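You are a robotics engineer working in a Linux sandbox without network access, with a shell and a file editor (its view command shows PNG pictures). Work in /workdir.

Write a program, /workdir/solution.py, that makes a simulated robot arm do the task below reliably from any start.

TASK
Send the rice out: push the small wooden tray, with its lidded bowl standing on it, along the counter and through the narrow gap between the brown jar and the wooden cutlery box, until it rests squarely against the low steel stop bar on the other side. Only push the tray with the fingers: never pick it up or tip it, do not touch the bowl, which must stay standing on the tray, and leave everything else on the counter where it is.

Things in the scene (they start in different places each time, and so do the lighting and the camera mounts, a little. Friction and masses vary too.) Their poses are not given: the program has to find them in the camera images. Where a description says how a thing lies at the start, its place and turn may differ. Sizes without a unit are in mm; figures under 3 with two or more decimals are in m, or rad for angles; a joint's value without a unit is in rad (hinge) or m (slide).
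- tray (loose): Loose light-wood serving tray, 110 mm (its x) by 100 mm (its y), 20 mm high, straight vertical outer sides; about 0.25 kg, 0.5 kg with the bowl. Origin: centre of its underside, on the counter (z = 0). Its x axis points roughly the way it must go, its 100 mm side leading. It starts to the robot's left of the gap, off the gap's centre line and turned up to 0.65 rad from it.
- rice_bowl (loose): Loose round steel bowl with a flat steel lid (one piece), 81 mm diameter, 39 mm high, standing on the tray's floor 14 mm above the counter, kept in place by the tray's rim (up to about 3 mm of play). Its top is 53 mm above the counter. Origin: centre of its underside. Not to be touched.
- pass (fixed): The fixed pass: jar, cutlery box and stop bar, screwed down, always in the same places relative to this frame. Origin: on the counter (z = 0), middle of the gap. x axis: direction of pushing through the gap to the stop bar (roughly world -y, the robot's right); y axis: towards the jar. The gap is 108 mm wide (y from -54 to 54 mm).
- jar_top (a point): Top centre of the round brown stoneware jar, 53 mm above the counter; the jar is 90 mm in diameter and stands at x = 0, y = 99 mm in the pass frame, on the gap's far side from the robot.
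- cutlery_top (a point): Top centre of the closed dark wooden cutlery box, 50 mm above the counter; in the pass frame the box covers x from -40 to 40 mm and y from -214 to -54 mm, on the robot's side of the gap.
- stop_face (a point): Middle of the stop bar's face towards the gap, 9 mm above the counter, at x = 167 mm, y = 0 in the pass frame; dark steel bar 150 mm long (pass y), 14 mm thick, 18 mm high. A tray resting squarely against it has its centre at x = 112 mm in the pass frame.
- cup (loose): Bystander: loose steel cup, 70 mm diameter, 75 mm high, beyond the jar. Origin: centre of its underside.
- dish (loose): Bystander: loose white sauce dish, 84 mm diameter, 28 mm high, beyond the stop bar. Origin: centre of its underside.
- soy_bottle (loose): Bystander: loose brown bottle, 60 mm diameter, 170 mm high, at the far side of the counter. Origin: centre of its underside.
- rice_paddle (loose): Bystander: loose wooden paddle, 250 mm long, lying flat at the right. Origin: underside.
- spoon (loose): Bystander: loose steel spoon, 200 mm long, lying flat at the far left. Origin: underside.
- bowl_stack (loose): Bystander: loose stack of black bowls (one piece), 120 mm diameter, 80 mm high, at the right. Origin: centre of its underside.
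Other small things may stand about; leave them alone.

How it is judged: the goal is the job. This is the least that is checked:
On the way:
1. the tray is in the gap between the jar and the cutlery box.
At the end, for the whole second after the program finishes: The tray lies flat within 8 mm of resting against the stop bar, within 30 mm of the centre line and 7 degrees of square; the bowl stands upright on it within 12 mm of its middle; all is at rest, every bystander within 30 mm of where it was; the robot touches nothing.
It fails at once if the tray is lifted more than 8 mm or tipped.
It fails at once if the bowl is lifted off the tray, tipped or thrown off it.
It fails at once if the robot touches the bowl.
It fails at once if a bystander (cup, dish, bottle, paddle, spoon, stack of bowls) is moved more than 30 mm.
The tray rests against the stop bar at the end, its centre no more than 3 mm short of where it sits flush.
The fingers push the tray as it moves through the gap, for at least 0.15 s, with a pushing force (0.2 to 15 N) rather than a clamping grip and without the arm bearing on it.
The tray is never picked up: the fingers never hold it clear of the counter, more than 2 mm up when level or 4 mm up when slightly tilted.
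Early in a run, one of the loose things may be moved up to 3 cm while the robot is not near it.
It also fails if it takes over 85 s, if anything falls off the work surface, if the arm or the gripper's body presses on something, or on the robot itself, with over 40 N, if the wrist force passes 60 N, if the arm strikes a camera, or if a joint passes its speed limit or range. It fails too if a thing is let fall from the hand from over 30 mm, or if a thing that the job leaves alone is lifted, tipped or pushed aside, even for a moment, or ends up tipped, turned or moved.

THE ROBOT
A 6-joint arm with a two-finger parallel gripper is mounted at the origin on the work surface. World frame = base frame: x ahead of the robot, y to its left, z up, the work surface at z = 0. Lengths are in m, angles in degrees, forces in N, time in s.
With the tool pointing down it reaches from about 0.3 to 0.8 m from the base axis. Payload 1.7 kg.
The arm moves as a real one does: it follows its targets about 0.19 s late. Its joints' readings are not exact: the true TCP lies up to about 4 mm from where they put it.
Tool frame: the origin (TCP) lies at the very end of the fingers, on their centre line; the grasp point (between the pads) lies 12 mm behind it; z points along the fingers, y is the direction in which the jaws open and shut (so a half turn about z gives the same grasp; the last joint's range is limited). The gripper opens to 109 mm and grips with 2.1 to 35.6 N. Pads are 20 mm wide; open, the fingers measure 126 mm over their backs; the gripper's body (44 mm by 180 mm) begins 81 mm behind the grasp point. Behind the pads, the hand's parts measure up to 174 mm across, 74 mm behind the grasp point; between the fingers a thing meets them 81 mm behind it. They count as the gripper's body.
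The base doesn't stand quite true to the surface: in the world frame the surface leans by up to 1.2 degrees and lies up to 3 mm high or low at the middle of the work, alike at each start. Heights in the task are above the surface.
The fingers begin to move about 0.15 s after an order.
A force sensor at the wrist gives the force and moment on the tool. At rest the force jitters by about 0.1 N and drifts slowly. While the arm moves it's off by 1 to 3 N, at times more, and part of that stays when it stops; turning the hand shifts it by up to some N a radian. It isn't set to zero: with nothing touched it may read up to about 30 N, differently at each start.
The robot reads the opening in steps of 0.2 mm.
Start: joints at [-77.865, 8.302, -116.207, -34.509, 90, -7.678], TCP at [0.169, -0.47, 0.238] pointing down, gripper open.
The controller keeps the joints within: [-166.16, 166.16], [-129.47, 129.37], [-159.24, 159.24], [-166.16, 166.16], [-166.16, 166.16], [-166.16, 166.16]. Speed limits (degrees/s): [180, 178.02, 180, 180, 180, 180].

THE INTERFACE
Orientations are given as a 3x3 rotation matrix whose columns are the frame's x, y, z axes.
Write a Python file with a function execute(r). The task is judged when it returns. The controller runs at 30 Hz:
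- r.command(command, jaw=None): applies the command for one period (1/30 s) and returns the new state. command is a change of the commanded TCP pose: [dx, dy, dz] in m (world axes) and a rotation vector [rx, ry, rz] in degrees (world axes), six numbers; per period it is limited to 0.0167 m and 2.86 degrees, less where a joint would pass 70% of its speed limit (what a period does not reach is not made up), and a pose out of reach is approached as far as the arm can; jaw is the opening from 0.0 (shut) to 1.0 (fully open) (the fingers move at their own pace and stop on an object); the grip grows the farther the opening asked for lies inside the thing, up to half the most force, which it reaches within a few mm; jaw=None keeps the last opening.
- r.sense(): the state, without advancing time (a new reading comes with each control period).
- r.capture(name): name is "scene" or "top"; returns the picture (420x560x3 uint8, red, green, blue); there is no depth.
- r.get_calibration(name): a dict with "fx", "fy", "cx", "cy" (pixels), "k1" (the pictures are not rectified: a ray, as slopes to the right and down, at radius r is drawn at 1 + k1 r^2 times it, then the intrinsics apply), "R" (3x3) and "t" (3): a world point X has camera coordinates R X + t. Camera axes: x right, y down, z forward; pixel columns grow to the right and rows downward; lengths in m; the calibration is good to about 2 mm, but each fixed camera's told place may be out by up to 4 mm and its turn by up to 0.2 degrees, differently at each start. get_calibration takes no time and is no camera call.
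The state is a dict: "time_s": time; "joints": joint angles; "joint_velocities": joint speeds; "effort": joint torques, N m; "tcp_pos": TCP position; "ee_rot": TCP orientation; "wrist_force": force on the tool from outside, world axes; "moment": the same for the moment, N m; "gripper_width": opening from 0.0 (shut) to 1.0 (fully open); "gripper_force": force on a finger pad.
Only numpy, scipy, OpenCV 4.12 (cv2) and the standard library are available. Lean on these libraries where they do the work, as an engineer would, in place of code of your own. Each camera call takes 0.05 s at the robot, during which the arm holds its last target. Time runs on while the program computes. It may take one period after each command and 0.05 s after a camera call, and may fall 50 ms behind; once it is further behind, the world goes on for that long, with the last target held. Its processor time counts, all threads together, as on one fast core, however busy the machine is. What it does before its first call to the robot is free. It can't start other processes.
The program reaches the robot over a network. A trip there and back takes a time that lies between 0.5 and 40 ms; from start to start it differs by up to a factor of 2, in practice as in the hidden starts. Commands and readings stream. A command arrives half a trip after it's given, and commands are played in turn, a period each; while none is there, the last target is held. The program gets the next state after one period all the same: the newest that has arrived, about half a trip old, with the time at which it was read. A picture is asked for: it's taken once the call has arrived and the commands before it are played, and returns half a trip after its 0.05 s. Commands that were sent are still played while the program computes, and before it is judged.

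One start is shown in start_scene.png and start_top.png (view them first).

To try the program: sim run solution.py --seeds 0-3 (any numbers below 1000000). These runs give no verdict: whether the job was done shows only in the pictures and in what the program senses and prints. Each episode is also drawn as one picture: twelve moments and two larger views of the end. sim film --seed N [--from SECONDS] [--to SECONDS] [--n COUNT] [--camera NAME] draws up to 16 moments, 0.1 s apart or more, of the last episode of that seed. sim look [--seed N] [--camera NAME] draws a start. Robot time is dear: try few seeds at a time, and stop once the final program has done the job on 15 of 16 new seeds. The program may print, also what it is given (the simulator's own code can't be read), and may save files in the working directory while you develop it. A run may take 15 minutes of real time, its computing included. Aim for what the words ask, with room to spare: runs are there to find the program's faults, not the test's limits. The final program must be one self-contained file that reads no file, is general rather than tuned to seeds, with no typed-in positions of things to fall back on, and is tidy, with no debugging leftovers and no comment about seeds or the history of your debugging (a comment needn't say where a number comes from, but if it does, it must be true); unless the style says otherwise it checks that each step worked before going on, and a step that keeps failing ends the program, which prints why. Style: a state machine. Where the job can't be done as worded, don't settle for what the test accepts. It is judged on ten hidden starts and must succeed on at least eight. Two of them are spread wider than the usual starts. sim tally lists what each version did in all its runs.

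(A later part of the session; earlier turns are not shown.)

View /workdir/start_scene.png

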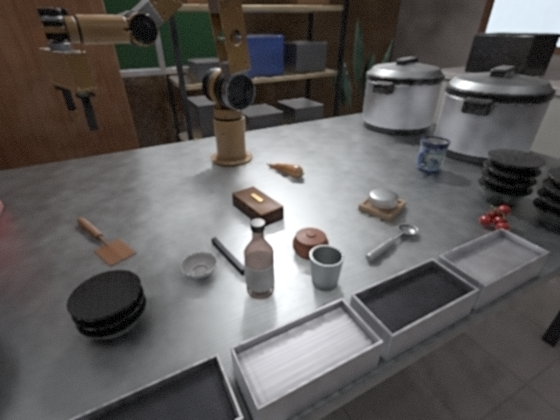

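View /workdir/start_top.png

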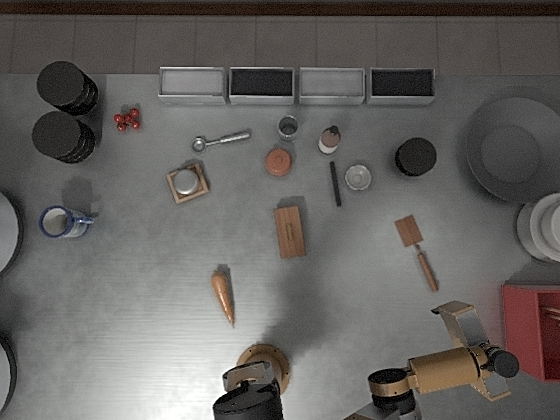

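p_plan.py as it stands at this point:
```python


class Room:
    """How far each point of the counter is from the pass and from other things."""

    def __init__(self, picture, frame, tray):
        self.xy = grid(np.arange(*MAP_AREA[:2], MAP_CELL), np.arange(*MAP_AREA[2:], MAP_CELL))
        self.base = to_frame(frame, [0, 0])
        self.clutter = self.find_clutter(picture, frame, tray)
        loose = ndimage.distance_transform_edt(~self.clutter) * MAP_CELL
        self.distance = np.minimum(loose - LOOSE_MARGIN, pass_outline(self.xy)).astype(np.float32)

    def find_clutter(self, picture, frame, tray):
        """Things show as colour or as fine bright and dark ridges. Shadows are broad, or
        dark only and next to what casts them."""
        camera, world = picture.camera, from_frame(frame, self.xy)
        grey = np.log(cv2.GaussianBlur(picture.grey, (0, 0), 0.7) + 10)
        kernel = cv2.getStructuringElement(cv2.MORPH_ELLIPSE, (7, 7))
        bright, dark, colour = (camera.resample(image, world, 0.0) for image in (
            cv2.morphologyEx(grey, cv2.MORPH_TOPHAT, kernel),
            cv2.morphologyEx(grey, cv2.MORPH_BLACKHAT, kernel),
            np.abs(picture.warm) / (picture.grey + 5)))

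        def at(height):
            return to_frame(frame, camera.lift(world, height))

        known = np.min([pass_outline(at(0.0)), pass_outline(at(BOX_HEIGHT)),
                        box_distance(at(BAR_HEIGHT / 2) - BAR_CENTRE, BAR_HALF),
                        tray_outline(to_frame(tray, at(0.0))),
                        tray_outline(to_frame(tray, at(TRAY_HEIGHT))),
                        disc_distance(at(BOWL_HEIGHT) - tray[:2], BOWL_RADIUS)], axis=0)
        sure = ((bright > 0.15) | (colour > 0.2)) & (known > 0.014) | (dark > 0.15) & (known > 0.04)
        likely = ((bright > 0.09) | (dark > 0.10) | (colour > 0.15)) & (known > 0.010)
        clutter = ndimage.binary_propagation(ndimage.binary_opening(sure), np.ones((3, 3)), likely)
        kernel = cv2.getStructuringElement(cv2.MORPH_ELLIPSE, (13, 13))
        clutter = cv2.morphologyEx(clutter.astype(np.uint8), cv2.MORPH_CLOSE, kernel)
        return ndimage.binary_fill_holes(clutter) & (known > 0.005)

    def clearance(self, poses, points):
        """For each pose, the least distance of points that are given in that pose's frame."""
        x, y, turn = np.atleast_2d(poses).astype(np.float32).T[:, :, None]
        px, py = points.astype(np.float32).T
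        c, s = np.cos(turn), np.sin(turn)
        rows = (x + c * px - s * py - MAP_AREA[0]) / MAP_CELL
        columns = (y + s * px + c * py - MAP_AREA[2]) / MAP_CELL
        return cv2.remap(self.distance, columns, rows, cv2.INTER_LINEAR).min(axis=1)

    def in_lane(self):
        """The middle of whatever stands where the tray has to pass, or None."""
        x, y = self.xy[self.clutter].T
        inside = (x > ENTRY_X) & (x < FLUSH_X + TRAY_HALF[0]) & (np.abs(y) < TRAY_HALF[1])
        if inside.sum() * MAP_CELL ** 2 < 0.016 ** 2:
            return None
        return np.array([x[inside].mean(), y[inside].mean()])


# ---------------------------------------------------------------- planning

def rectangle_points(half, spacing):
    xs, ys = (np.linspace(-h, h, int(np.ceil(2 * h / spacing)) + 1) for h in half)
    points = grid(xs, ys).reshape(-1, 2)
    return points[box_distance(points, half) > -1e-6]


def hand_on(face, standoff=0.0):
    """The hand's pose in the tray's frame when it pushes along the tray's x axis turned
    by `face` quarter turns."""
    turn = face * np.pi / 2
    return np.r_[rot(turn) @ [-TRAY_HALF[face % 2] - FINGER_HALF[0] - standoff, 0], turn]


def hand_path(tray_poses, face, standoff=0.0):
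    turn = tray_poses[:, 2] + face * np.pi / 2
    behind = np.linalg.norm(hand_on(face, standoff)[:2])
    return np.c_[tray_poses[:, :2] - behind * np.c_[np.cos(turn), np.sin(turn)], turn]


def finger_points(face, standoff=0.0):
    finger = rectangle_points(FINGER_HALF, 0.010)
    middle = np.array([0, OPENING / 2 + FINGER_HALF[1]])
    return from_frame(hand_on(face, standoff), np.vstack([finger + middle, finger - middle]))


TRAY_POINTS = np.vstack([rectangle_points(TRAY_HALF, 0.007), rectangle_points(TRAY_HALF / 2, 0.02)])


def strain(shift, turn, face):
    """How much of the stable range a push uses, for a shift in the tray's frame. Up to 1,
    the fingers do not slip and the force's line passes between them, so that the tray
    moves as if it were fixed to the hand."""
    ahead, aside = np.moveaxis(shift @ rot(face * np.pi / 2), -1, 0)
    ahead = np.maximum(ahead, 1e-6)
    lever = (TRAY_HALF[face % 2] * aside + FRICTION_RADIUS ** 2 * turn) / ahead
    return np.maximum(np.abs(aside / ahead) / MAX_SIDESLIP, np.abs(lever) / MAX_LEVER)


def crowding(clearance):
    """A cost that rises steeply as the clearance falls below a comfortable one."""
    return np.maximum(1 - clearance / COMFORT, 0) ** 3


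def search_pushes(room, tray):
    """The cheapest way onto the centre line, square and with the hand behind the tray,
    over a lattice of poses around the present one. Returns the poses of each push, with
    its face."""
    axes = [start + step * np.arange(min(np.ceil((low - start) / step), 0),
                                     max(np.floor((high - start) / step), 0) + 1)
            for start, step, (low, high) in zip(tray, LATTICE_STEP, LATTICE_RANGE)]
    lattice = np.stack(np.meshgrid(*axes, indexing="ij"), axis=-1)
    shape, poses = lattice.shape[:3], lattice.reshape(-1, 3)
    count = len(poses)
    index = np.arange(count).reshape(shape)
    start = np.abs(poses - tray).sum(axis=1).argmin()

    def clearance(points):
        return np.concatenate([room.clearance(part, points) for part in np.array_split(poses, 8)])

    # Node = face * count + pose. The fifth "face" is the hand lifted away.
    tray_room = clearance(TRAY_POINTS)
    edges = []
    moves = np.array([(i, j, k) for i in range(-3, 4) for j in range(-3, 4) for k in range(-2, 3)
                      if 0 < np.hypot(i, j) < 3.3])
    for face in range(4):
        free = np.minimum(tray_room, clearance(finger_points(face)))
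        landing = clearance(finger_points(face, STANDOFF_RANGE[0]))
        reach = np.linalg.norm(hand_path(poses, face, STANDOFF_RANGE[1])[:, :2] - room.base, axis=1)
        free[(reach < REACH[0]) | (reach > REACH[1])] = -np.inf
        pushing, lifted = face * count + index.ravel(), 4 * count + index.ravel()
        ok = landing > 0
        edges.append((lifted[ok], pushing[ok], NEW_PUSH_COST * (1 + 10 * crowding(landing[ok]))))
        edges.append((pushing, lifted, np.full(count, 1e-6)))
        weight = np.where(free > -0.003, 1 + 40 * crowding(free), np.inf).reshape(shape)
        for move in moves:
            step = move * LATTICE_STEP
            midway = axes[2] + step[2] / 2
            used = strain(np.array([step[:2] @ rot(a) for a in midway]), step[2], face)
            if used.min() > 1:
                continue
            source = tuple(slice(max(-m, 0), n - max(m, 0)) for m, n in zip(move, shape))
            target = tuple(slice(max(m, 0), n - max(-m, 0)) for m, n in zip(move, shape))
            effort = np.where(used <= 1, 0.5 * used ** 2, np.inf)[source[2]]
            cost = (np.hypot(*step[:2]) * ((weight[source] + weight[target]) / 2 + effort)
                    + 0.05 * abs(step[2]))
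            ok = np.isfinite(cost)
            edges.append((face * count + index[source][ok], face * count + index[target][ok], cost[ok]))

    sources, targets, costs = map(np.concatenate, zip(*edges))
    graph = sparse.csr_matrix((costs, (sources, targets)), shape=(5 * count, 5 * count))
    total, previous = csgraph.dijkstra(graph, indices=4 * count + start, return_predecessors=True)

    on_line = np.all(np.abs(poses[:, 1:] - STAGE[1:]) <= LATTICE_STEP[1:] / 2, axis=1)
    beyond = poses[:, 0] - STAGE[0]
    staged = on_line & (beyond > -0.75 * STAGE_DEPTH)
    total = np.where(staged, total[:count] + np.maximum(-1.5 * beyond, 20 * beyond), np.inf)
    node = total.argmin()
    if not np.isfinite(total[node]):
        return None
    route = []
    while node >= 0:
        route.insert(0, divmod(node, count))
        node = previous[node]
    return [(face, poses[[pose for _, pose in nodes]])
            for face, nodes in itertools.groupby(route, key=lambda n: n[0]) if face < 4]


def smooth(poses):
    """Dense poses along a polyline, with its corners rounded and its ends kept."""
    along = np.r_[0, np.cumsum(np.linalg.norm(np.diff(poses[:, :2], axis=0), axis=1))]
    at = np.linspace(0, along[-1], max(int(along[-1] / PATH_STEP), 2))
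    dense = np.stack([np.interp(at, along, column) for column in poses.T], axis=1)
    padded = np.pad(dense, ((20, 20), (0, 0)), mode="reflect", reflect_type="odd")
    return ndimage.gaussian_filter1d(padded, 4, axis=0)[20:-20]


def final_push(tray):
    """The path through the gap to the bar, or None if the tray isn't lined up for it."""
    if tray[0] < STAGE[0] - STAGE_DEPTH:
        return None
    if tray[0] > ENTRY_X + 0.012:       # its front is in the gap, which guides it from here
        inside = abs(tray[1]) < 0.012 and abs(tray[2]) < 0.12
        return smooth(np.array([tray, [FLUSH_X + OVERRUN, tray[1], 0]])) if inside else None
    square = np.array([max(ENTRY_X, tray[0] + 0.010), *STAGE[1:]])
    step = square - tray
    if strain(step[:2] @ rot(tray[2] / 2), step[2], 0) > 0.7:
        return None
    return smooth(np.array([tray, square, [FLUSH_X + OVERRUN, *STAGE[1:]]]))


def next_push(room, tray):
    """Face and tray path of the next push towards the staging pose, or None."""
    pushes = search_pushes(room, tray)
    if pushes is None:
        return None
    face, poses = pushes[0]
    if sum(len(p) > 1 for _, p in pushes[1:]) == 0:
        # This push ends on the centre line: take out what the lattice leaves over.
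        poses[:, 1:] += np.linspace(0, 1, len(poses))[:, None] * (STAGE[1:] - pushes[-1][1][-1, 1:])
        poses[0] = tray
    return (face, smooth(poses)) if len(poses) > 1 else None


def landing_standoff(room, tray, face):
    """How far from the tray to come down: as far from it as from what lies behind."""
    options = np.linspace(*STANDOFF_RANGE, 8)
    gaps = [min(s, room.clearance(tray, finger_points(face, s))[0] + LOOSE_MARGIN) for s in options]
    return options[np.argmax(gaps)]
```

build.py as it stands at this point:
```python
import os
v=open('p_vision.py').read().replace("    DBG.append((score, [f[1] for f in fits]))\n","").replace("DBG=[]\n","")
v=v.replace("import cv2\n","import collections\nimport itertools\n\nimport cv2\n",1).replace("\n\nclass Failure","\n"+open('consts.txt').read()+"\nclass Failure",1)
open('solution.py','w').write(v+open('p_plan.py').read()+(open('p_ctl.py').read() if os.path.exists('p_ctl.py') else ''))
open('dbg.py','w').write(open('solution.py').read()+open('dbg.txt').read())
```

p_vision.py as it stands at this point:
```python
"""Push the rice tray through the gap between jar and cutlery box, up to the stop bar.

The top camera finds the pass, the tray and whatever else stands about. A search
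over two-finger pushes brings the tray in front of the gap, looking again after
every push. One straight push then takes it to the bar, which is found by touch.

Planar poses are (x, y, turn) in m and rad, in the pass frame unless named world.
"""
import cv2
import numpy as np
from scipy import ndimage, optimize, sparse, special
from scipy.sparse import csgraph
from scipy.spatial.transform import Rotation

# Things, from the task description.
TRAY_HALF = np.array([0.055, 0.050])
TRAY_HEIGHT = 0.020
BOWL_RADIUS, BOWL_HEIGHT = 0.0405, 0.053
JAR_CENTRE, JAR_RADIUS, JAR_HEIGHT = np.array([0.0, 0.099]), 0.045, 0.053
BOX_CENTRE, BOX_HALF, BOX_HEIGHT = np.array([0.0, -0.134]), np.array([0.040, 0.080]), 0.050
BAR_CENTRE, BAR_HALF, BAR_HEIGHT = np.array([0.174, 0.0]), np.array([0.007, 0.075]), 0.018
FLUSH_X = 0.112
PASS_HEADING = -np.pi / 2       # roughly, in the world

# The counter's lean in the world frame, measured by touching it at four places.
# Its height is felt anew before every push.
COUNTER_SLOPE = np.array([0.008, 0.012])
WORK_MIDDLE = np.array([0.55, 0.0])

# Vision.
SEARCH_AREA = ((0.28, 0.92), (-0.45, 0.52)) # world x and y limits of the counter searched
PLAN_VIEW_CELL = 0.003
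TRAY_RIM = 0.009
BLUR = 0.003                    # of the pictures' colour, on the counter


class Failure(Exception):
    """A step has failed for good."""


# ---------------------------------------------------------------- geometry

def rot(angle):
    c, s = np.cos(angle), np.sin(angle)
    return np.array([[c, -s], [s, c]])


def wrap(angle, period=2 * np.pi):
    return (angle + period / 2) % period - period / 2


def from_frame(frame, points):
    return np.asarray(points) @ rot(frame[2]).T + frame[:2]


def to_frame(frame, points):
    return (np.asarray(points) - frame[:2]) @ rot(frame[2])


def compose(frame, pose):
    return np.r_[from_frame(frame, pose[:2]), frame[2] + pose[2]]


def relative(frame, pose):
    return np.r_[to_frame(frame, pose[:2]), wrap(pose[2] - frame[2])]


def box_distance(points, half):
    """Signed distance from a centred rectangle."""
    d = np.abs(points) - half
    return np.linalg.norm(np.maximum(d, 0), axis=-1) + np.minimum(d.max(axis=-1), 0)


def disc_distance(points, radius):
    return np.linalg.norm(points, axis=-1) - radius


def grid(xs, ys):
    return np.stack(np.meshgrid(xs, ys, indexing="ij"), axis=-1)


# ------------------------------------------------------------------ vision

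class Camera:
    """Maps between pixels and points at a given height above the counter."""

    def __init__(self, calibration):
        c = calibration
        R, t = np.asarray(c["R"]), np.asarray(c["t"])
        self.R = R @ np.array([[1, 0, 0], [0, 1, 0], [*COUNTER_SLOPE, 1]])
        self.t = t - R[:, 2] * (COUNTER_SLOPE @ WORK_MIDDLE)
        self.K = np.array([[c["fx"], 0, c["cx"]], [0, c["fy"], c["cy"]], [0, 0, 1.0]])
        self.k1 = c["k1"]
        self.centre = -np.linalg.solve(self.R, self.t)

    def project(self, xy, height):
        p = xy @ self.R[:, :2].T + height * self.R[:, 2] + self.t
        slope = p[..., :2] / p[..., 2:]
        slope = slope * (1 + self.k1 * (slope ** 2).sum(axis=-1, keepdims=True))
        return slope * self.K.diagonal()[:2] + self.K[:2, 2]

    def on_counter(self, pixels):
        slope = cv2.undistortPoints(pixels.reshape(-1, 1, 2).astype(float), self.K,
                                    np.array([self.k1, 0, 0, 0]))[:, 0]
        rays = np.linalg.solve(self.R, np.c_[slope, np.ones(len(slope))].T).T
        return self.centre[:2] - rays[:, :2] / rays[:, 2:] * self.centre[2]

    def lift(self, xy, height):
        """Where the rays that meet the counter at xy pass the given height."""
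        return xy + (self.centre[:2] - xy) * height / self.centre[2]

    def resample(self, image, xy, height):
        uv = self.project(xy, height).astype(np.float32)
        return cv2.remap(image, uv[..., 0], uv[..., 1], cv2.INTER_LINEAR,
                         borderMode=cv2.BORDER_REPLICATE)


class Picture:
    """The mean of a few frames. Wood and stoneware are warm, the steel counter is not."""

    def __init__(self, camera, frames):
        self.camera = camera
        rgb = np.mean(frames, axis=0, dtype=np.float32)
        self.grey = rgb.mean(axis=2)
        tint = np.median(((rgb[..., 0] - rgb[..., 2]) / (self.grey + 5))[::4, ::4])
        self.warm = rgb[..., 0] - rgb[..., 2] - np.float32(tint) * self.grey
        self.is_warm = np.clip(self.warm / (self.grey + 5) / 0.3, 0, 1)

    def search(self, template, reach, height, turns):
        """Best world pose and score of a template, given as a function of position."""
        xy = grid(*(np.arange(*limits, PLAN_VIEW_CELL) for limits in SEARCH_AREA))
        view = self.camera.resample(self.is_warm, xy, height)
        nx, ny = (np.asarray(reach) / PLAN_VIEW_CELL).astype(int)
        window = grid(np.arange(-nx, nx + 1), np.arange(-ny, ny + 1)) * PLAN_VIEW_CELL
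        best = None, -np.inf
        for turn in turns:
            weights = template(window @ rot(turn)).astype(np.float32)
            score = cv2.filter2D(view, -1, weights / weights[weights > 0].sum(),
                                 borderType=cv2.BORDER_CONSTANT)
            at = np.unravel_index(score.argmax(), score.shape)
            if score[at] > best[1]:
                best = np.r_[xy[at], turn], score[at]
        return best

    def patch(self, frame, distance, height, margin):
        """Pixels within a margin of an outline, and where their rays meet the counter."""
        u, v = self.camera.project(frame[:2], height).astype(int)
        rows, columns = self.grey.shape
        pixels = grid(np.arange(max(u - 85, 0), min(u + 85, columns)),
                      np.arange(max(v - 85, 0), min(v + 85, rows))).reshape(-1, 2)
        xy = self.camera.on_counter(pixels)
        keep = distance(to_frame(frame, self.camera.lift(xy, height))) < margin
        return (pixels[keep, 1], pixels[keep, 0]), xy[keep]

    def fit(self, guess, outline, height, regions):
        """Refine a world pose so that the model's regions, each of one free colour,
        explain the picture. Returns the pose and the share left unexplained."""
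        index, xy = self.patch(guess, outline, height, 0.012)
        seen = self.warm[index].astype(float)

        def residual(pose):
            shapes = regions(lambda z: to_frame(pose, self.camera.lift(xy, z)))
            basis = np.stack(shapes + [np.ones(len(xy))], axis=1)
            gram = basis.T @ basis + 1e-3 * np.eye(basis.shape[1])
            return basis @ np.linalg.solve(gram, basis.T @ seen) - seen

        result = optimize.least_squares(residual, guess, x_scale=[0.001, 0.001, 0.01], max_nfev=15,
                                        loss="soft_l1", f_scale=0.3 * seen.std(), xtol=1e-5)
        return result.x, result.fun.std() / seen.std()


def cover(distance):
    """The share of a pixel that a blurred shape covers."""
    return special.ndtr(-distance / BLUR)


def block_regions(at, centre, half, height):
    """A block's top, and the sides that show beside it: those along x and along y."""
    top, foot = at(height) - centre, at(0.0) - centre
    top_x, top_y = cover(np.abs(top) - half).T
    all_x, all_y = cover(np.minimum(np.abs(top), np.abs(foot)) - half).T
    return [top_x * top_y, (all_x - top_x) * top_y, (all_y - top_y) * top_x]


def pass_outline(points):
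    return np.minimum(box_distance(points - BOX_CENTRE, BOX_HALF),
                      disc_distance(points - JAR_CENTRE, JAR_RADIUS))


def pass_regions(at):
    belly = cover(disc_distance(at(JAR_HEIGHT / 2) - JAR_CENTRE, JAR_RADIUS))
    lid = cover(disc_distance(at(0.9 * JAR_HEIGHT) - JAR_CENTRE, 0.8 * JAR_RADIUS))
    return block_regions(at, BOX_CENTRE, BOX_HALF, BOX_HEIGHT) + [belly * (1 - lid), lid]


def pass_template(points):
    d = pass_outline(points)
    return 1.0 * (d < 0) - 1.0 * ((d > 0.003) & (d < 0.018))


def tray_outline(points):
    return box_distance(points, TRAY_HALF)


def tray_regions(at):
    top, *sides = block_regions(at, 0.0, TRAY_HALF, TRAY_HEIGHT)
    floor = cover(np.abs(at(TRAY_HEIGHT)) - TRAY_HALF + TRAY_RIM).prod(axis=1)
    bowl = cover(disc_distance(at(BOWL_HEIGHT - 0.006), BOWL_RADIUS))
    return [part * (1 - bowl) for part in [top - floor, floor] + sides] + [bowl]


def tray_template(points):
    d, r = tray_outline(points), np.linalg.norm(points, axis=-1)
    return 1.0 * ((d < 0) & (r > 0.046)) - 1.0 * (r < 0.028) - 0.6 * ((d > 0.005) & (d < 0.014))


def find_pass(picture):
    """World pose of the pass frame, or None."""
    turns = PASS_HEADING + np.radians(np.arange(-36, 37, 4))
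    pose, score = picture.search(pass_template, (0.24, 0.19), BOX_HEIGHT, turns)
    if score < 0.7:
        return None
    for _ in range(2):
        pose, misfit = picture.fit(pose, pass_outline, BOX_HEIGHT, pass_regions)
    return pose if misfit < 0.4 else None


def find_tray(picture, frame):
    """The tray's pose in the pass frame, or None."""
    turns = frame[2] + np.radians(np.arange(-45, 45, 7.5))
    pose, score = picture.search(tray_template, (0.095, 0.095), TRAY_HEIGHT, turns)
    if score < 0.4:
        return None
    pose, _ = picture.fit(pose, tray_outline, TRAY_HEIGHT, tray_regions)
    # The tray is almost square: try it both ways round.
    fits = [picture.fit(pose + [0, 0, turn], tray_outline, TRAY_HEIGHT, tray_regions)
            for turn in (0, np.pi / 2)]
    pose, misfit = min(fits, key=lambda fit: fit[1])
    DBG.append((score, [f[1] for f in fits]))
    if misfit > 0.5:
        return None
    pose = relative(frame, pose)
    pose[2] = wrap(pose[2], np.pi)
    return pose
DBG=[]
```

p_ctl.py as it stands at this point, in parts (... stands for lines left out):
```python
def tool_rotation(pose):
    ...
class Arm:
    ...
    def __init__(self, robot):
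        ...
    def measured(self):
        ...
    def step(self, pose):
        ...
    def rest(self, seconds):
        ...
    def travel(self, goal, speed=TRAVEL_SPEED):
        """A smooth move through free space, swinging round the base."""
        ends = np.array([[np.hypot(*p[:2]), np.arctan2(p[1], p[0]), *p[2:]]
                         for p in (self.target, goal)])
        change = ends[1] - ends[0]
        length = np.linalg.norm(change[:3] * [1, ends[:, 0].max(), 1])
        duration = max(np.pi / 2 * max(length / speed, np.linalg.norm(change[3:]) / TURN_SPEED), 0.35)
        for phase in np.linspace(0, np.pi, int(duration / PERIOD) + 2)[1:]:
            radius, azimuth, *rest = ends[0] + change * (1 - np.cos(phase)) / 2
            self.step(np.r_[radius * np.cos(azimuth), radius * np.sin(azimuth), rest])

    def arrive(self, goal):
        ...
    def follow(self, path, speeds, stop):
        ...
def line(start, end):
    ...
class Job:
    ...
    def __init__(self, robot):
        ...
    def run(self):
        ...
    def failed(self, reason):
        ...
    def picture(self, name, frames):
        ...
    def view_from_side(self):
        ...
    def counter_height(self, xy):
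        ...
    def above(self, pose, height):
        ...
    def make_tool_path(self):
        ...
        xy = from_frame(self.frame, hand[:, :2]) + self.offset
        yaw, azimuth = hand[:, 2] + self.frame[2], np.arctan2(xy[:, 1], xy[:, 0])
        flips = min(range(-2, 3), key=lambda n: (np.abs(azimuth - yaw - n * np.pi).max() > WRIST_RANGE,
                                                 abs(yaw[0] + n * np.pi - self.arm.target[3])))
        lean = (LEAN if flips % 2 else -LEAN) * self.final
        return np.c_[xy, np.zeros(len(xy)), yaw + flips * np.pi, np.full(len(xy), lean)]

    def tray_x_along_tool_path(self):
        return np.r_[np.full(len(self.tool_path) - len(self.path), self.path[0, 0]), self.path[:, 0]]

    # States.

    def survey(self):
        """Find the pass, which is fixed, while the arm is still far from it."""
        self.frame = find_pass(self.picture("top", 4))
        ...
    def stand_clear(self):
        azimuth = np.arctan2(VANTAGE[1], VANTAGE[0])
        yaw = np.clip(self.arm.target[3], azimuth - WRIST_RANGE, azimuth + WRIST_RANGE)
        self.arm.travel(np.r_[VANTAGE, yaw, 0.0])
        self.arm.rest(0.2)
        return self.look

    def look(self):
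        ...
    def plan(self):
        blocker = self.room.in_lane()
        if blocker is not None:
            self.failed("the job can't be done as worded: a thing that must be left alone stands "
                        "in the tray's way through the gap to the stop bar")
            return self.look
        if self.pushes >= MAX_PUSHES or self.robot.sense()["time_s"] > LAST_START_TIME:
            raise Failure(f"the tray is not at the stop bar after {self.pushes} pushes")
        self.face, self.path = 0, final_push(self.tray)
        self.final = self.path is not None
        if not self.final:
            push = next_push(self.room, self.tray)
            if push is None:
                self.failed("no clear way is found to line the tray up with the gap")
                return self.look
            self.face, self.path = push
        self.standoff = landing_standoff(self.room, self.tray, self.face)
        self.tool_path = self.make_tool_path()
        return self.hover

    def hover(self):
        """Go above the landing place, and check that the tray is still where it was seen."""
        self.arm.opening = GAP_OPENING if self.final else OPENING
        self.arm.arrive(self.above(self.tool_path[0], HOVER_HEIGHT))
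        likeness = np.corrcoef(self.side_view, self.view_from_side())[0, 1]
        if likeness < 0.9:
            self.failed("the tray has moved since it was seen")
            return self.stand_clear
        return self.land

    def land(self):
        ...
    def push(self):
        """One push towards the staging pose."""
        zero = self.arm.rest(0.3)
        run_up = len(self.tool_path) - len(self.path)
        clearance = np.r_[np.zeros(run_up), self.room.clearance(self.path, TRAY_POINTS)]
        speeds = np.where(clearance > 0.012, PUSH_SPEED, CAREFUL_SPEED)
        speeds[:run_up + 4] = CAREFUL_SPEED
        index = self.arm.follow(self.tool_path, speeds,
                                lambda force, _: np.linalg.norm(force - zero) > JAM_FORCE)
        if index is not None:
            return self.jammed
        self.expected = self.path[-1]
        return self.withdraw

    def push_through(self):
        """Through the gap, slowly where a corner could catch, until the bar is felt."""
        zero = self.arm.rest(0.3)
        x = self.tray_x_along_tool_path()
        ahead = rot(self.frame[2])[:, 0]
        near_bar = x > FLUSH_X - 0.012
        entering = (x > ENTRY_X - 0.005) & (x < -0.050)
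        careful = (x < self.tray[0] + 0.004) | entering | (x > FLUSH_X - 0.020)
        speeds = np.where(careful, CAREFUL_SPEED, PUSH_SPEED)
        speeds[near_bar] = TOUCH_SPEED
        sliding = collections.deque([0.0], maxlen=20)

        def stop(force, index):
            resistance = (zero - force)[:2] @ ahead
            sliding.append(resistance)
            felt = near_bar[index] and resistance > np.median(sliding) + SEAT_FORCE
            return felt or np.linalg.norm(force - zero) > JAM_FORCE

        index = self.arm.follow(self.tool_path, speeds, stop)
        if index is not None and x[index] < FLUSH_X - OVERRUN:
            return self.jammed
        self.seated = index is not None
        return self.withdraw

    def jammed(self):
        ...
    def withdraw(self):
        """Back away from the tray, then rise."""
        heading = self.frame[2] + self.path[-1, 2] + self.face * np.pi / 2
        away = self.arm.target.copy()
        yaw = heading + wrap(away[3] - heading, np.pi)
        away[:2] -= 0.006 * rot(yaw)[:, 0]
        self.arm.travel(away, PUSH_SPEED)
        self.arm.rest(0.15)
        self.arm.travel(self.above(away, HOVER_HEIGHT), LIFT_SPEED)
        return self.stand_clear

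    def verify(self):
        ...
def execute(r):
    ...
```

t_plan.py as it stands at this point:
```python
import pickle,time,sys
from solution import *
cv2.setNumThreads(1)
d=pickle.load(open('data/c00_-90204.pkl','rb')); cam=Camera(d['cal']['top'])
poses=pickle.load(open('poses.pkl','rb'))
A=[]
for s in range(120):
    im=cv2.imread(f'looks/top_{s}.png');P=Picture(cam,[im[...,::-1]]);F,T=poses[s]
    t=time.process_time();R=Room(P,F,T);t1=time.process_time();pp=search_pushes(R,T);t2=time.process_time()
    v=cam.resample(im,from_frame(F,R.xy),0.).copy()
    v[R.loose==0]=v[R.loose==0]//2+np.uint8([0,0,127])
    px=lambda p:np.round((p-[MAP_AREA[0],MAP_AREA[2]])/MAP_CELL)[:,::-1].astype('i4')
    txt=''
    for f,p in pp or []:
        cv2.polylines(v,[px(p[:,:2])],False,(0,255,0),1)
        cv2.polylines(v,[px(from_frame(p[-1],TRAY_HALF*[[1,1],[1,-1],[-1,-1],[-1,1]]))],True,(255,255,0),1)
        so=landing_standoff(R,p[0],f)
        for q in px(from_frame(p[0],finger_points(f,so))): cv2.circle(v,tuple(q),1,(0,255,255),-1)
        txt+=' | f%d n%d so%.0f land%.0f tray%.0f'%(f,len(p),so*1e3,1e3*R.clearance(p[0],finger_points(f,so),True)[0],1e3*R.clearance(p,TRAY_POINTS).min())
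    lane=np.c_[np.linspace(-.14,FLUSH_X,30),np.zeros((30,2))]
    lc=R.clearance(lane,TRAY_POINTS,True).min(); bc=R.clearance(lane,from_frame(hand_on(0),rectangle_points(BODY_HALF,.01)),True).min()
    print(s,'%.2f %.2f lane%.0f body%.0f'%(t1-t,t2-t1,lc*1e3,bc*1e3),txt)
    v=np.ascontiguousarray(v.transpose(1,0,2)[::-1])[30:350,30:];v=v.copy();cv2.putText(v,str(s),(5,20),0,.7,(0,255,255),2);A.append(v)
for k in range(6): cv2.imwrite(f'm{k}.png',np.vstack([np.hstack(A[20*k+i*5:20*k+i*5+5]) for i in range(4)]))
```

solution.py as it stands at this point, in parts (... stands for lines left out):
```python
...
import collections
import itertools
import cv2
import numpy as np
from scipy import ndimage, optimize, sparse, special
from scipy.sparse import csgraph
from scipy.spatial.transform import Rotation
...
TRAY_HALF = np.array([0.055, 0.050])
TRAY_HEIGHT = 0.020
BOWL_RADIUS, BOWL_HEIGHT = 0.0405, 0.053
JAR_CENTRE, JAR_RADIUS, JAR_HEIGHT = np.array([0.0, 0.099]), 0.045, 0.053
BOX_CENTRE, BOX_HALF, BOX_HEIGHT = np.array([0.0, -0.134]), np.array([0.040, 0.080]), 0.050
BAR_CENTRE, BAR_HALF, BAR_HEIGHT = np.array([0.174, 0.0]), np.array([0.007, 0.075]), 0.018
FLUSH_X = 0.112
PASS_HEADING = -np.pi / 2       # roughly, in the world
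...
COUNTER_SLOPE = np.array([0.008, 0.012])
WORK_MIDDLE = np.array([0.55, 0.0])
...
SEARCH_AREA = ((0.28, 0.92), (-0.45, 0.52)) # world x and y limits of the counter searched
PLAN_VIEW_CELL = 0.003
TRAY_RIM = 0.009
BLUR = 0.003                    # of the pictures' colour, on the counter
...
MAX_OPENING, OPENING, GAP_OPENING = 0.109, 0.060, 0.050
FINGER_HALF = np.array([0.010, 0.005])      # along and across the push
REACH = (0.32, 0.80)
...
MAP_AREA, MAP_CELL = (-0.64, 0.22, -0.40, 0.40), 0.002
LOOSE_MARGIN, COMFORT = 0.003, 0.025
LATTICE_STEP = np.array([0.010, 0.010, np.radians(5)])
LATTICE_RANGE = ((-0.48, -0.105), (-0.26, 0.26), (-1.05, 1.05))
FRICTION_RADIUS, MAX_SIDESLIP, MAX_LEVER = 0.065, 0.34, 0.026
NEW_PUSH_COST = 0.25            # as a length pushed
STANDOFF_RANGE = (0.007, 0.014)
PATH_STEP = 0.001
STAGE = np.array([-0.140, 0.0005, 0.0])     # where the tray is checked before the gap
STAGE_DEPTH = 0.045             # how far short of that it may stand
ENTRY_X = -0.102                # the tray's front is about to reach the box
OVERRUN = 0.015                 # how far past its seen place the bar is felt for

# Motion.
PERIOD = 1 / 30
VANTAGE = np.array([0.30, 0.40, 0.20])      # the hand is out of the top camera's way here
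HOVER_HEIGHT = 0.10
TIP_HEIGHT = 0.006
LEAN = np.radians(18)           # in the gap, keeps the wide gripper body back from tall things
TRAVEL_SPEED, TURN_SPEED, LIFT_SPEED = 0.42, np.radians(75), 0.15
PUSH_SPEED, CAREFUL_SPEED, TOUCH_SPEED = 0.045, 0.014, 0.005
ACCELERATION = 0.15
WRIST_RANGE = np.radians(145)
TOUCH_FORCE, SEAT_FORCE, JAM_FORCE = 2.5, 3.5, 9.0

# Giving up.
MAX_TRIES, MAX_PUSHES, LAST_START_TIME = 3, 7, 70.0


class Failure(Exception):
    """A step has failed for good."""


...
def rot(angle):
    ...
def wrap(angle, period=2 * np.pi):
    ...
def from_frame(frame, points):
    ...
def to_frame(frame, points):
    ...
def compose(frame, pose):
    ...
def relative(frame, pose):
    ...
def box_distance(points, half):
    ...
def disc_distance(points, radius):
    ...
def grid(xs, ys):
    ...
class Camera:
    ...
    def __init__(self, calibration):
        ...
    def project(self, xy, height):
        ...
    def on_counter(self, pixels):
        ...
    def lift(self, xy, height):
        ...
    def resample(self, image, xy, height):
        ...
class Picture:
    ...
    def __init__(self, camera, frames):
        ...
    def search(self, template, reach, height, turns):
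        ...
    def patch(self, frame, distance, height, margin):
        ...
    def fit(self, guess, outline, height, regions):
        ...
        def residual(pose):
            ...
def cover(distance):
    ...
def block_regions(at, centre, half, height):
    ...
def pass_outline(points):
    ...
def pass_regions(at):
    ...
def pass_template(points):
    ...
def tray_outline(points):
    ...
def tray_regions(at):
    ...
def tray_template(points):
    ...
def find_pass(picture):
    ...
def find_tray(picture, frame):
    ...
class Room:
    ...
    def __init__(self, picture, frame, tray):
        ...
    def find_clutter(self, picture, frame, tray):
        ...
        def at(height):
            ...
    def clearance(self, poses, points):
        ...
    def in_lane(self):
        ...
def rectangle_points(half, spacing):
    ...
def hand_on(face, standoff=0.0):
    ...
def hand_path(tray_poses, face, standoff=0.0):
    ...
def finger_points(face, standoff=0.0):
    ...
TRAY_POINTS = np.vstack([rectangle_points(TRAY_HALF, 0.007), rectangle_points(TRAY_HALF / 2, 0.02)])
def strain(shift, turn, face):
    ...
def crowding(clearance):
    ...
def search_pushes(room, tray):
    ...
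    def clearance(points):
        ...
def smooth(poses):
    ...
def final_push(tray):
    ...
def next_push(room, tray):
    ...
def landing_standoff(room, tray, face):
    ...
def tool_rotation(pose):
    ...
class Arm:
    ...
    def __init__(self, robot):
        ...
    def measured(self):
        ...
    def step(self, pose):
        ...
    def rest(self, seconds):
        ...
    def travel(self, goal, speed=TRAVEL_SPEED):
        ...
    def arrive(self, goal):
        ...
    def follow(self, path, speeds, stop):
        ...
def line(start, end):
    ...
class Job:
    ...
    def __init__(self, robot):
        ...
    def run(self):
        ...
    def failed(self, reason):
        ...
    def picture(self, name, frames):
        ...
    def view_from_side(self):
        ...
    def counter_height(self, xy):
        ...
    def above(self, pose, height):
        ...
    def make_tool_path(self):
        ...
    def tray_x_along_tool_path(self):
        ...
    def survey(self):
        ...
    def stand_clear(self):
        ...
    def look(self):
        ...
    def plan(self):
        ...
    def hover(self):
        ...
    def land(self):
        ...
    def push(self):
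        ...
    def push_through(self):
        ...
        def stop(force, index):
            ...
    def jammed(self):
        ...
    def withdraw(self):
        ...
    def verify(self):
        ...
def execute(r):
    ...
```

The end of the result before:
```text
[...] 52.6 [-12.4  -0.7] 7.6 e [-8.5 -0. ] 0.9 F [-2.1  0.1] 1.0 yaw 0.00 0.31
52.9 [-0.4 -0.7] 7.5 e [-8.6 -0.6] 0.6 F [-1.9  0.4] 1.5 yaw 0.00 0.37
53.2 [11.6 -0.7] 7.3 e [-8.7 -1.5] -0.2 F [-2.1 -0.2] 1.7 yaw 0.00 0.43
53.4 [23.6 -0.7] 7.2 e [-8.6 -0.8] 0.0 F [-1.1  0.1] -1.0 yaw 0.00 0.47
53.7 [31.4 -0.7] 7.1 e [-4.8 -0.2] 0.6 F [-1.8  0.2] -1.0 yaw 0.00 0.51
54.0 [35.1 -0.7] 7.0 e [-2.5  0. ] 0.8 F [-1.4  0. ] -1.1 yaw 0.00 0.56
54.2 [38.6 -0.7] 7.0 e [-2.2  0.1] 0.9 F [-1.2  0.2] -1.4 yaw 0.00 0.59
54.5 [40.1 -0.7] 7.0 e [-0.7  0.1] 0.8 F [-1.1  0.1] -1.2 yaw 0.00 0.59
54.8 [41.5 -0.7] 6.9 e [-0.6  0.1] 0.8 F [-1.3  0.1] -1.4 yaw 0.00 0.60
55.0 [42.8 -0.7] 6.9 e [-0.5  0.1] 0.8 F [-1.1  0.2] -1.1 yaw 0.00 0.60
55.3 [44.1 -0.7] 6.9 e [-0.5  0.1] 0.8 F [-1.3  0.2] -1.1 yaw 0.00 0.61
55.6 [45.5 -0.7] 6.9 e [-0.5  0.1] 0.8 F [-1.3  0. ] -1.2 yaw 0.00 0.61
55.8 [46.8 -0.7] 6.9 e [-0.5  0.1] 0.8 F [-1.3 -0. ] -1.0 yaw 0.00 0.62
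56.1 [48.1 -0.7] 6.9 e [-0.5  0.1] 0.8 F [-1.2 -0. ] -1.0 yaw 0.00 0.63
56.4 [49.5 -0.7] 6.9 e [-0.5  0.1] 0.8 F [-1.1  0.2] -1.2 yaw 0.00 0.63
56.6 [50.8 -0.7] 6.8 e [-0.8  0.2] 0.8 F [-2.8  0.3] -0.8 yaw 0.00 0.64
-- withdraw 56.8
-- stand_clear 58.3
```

```bash
cd /workdir; python - <<'E'
p=open('p_plan.py').read()
a=p.index("def search_pushes"); b=p.index("def smooth")
p=p[:a]+'''def search_pushes(room, tray):
    """The cheapest pushes that leave the tray square on the centre line before the gap,
    over a lattice of poses around the present one: a list of (face, poses), or None."""
    axes = [start + step * np.arange(min(np.ceil((low - start) / step), 0),
                                     max(np.floor((high - start) / step), 0) + 1)
            for start, step, (low, high) in zip(tray, LATTICE_STEP, LATTICE_RANGE)]
    poses = grid(*axes).reshape(-1, 3)
    shape, count = tuple(map(len, axes)), len(poses)
    start = np.abs(poses - tray).sum(axis=1).argmin()

    def clearance(points):
        return np.concatenate([room.clearance(part, points) for part in np.array_split(poses, 8)])

    # One layer of nodes for each face pushed on, and a last one for the hand lifted away.
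    nodes = np.arange(5 * count).reshape(5, *shape)
    tray_clearance = clearance(TRAY_POINTS)
    edges, landings, weights = [], [], []
    for face in range(4):
        free = np.minimum(tray_clearance, clearance(finger_points(face)))
        reach = np.linalg.norm(hand_path(poses, face, STANDOFF_RANGE[1])[:, :2] - room.base, axis=1)
        allowed = (free > -0.003) & (reach > REACH[0]) & (reach < REACH[1])
        weights.append(np.where(allowed, 1 + 40 * crowding(free), np.inf).reshape(shape))
        free = clearance(finger_points(face, STANDOFF_RANGE[0]))
        landings.append(np.where(free > 0, NEW_PUSH_COST * (1 + 10 * crowding(free)), np.inf).reshape(shape))
        edges += [(nodes[4], nodes[face], landings[face]), (nodes[face], nodes[4], np.full(shape, 1e-6))]
        edges += push_edges(nodes[face], weights[face], axes[2], face)
    sources, targets, costs = (np.concatenate([part.ravel() for part in parts]) for parts in zip(*edges))
    ok = np.isfinite(costs)
    graph = sparse.csr_matrix((costs[ok], (sources[ok], targets[ok])), shape=(nodes.size, nodes.size))
    total, previous = csgraph.dijkstra(graph, indices=4 * count + start, return_predecessors=True)

    # The search may end on the centre line, at the price of the straight push that is left.
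    row = (slice(None), np.abs(axes[1]).argmin(), np.abs(axes[2]).argmin())
    goals, beyond = nodes[4][row], axes[0] - STAGE_X
    run_in = np.cumsum(np.where(beyond < 0, weights[0][row], 0)[::-1])[::-1] * LATTICE_STEP[0]
    total = total[goals] + landings[0][row] + 1.5 * run_in + 20 * np.maximum(beyond, 0)
    total[(beyond < 0.015 - STAGE_DEPTH) | (goals == 4 * count + start)] = np.inf
    if not np.isfinite(total.min()):
        return None
    route, node = [], goals[total.argmin()]
    while node >= 0:
        route.insert(0, divmod(node, count))
        node = previous[node]
    return [(layer, poses[[pose for _, pose in steps]])
            for layer, steps in itertools.groupby(route, key=lambda step: step[0]) if layer < 4]


'''+p[b:]
p=p.replace("def search_pushes",'''def push_edges(nodes, weight, turns, face):
    """Sources, targets and costs of the stable steps across the lattice, pushing on one face."""
    for move in itertools.product(range(-3, 4), range(-3, 4), range(-2, 3)):
        step = move * LATTICE_STEP
        length = np.hypot(*step[:2])
        if not 0 < length < 3.3 * LATTICE_STEP[0]:
            continue
        used = strain(np.array([step[:2] @ rot(turn + step[2] / 2) for turn in turns]), step[2], face)
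        source = tuple(slice(max(-m, 0), n - max(m, 0)) for m, n in zip(move, nodes.shape))
        target = tuple(slice(max(m, 0), n - max(-m, 0)) for m, n in zip(move, nodes.shape))
        used = used[source[2]]
        stable = used <= 1
        if stable.any():
            rate = (weight[source] + weight[target])[..., stable] / 2 + 0.5 * used[stable] ** 2
            yield (nodes[source][..., stable], nodes[target][..., stable],
                   length * rate + 0.05 * abs(step[2]))


def search_pushes''',1)
a=p.index("def final_push"); b=p.index("def landing_standoff")
p=p[:a]+'''def final_push(room, tray):
    """The tray's path through the gap to the bar, or None if it isn't lined up for that."""
    if tray[0] < STAGE_X - STAGE_DEPTH or np.any(np.abs(tray[1:]) > LINED_UP):
        return None
    if tray[0] > ENTRY_X + 0.012:       # its front is past the box's corner already
        return smooth(np.array([tray, [FLUSH_X + OVERRUN, tray[1], 0]]))
    square = np.array([max(ENTRY_X, tray[0] + 0.010), 0, 0])
    step = square - tray
    if strain(step[:2] @ rot(tray[2] / 2), step[2], 0) > 0.7:
        return None
    path = smooth(np.array([tray, square, [FLUSH_X + OVERRUN, 0, 0]]))
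    run_in = np.vstack([tray, path[path[:, 0] < ENTRY_X]])
    return path if room.clearance(run_in, TRAY_POINTS).min() > 0 else None


def next_push(room, tray):
    """Face and tray path of the next push that lines the tray up, or None."""
    pushes = search_pushes(room, tray)
    if pushes is None:
        return None
    face, poses = pushes[0]
    if len(pushes) == 1:                # take out what the lattice leaves over
        poses[:, 1:] -= np.linspace(0, 1, len(poses))[:, None] * poses[-1, 1:]
    return face, smooth(poses)


'''+p[b:]
open('p_plan.py','w').write(p)
v=open('p_vision.py').read().replace('''def grid(xs, ys):
    return np.stack(np.meshgrid(xs, ys, indexing''','''def grid(*axes):
    return np.stack(np.meshgrid(*axes, indexing''');open('p_vision.py','w').write(v)
c=open('consts.txt').read()
c=c.replace("STAGE = np.array([-0.140, 0.0005, 0.0])     # where the tray is checked before the gap","STAGE_X = -0.140                # where the tray is best checked before the gap").replace("STAGE_DEPTH = 0.045 ","STAGE_DEPTH = 0.095 ").replace("ENTRY_X","LINED_UP = np.array([0.012, np.radians(5)])     # the most that the last push corrects\nENTRY_X")
c=c.replace("0.42, np.radians(75), 0.15","0.45, np.radians(80), 0.20").replace("PUSH_SPEED, CAREFUL_SPEED, TOUCH_SPEED = 0.045, 0.014, 0.005","PUSH_SPEED, MEET_SPEED, CAREFUL_SPEED, TOUCH_SPEED = 0.055, 0.025, 0.014, 0.005").replace("3, 7, 70.0","3, 6, 64.0")
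open('consts.txt','w').write(c)
p=open('p_ctl.py').read()
p=p.replace("final_push(self.tray)","final_push(self.room, self.tray)")
p=p.replace('''        run_up = len(self.tool_path) - len(self.path)
        clearance = np.r_[np.zeros(run_up), self.room.clearance(self.path, TRAY_POINTS)]
        speeds = np.where(clearance > 0.012, PUSH_SPEED, CAREFUL_SPEED)
        speeds[:run_up + 4] = CAREFUL_SPEED
        index = self.arm.follow(self.tool_path, speeds,''','''        speeds = np.where(self.room.clearance(self.path, TRAY_POINTS) > 0.012, PUSH_SPEED, CAREFUL_SPEED)
        index = self.arm.follow(self.tool_path, np.minimum(self.with_run_up(speeds), self.meeting_speeds()),''')
p=p.replace('''    def tray_x_along_tool_path(self):
        return np.r_[np.full(len(self.tool_path) - len(self.path), self.path[0, 0]), self.path[:, 0]]
''','''    def with_run_up(self, values):
        """Values along the tray's path, extended to the tool's longer one."""
        return np.pad(values, (len(self.tool_path) - len(self.path), 0), mode="edge")

    def meeting_speeds(self):
        """Speed limits along the tool's path that let the fingers meet the tray gently."""
        pushed = np.linalg.norm(self.path[:, :2] - self.path[0, :2], axis=1)
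        return self.with_run_up(np.where(pushed < 0.008, MEET_SPEED, PUSH_SPEED))
''').replace("self.tray_x_along_tool_path()","self.with_run_up(self.path[:, 0])")
p=p.replace('''        careful = (x < self.tray[0] + 0.004) | entering | (x > FLUSH_X - 0.020)
        speeds = np.where(careful, CAREFUL_SPEED, PUSH_SPEED)
''','''        speeds = np.where(entering | (x > FLUSH_X - 0.018), CAREFUL_SPEED, self.meeting_speeds())
''').replace("zero = self.arm.rest(0.3)","zero = self.arm.rest(0.2)").replace("likeness < 0.9:","likeness < 0.96:")
p=p.replace('''        for phase in np.linspace(0, np.pi, int(duration / PERIOD) + 2)[1:]:
            radius, azimuth, *rest = ends[0] + change * (1 - np.cos(phase)) / 2
''','''        rate = signal.windows.tukey(int((cruise + RAMP_TIME) / PERIOD) + 4, 2 * RAMP_TIME / (cruise + RAMP_TIME))[1:-1]
        for share in np.cumsum(rate) / rate.sum():
            radius, azimuth, *rest = ends[0] + change * share
''').replace("duration = max(np.pi / 2 * max(length / speed, np.linalg.norm(change[3:]) / TURN_SPEED), 0.35)","cruise = max(length / speed, np.linalg.norm(change[3:]) / TURN_SPEED)")
p=p.replace('''        rate = signal.windows.tukey(int((cruise + RAMP_TIME) / PERIOD) + 4, 2 * RAMP_TIME / (cruise + RAMP_TIME))[1:-1]
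''','''        rate = np.convolve(np.ones(int(cruise / PERIOD) + 1), np.hanning(int(RAMP_TIME / PERIOD)))
''').replace('''        self.arm.travel(away, PUSH_SPEED)
        self.arm.rest(0.15)
''','''        self.arm.travel(away, PUSH_SPEED)
''').replace('''        self.arm.travel(np.r_[VANTAGE, yaw, 0.0])
        self.arm.rest(0.2)
''','''        self.arm.travel(np.r_[VANTAGE, yaw, 0.0])
''')
open('p_ctl.py','w').write(p)
c=open('consts.txt').read().replace("ACCELERATION = 0.15","ACCELERATION, RAMP_TIME = 0.15, 0.45");open('consts.txt','w').write(c)
t=open('t_plan.py').read().replace("v[R.loose==0]=v[R.loose==0]","v[R.clutter]=v[R.clutter]").replace("finger_points(f,so),True)","finger_points(f,so))")
a=t.index("    lane=");b=t.index("    v=np.asc")
t=t[:a]+"    print(s,'%.2f'%(t2-t1),R.in_lane(),final_push(R,T) is not None,txt)\n"+t[b:]
open('t_plan.py','w').write(t)
E
python build.py; OMP_NUM_THREADS=1 python t_plan.py > plan.txt; awk -F'|' '{print NF-1}' plan.txt | sort | uniq -c; grep -v "None False" plan.txt; grep -E "land(-|[0-9] |1[0-9] )|tray(-|[0-9]( |$)|1[0-9]( |$))|\|.*\|.*\|" plan.txt
cat > lk.py <<'E'
import pickle,glob
from solution import *
for f in glob.glob('data/r_*.pkl'):
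    log,ims,F,cal=pickle.load(open(f,'rb'))
    C={n:Camera(cal[n]) for n in cal}
    tops=[Picture(C['top'],i[3]) for i in ims if i[0]=='top']; sc=[Picture(C['scene'],i[3]) for i in ims if i[0]=='scene']
    T0,T=find_tray(tops[0],F),find_tray(tops[1],F)
    span=np.arange(-.075,.075,.003);xy=from_frame(compose(F,T),grid(span,span))
    g=lambda p,d:p.camera.resample(p.is_warm,xy+d,.01).ravel()
    print(f,np.round((T-T0)*1e3,1),[round(np.corrcoef(g(sc[0],0),g(sc[1],np.array(d)))[0,1],3) for d in([0,0],[.004,0],[0,.004],[.008,0],[0,.008])])
E
python lk.py
```

View /workdir/m2.png

```text
     83 1
     37 2
0 0.42 [0.08557829 0.02505116] False  | f0 n11 so14 land102 tray39
20 0.48 None True  | f0 n3 so14 land93 tray46
8 0.58 None False  | f0 n2 so14 land32 tray13 | f3 n12 so12 land8 tray13
23 0.42 None False  | f3 n2 so14 land14 tray47
32 0.48 None False  | f3 n6 so14 land12 tray44
51 0.49 None False  | f3 n6 so14 land14 tray38
68 0.45 None False  | f1 n2 so14 land94 tray27 | f3 n3 so14 land15 tray27
72 0.60 None False  | f2 n4 so14 land13 tray34
118 0.41 None False  | f0 n3 so14 land44 tray33 | f3 n2 so14 land12 tray46
data/r_607421.pkl [-0.1 -0.1  6.2] [np.float64(0.992), np.float64(0.98), np.float64(0.974), np.float64(0.937), np.float64(0.92)]
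data/r_544590.pkl [-0.2 -0.2  3.1] [np.float64(0.998), np.float64(0.974), np.float64(0.978), np.float64(0.909), np.float64(0.921)]
data/r_587476.pkl [ 0.  -0.1 -0.2] [np.float64(0.999), np.float64(0.976), np.float64(0.986), np.float64(0.914), np.float64(0.952)]
```

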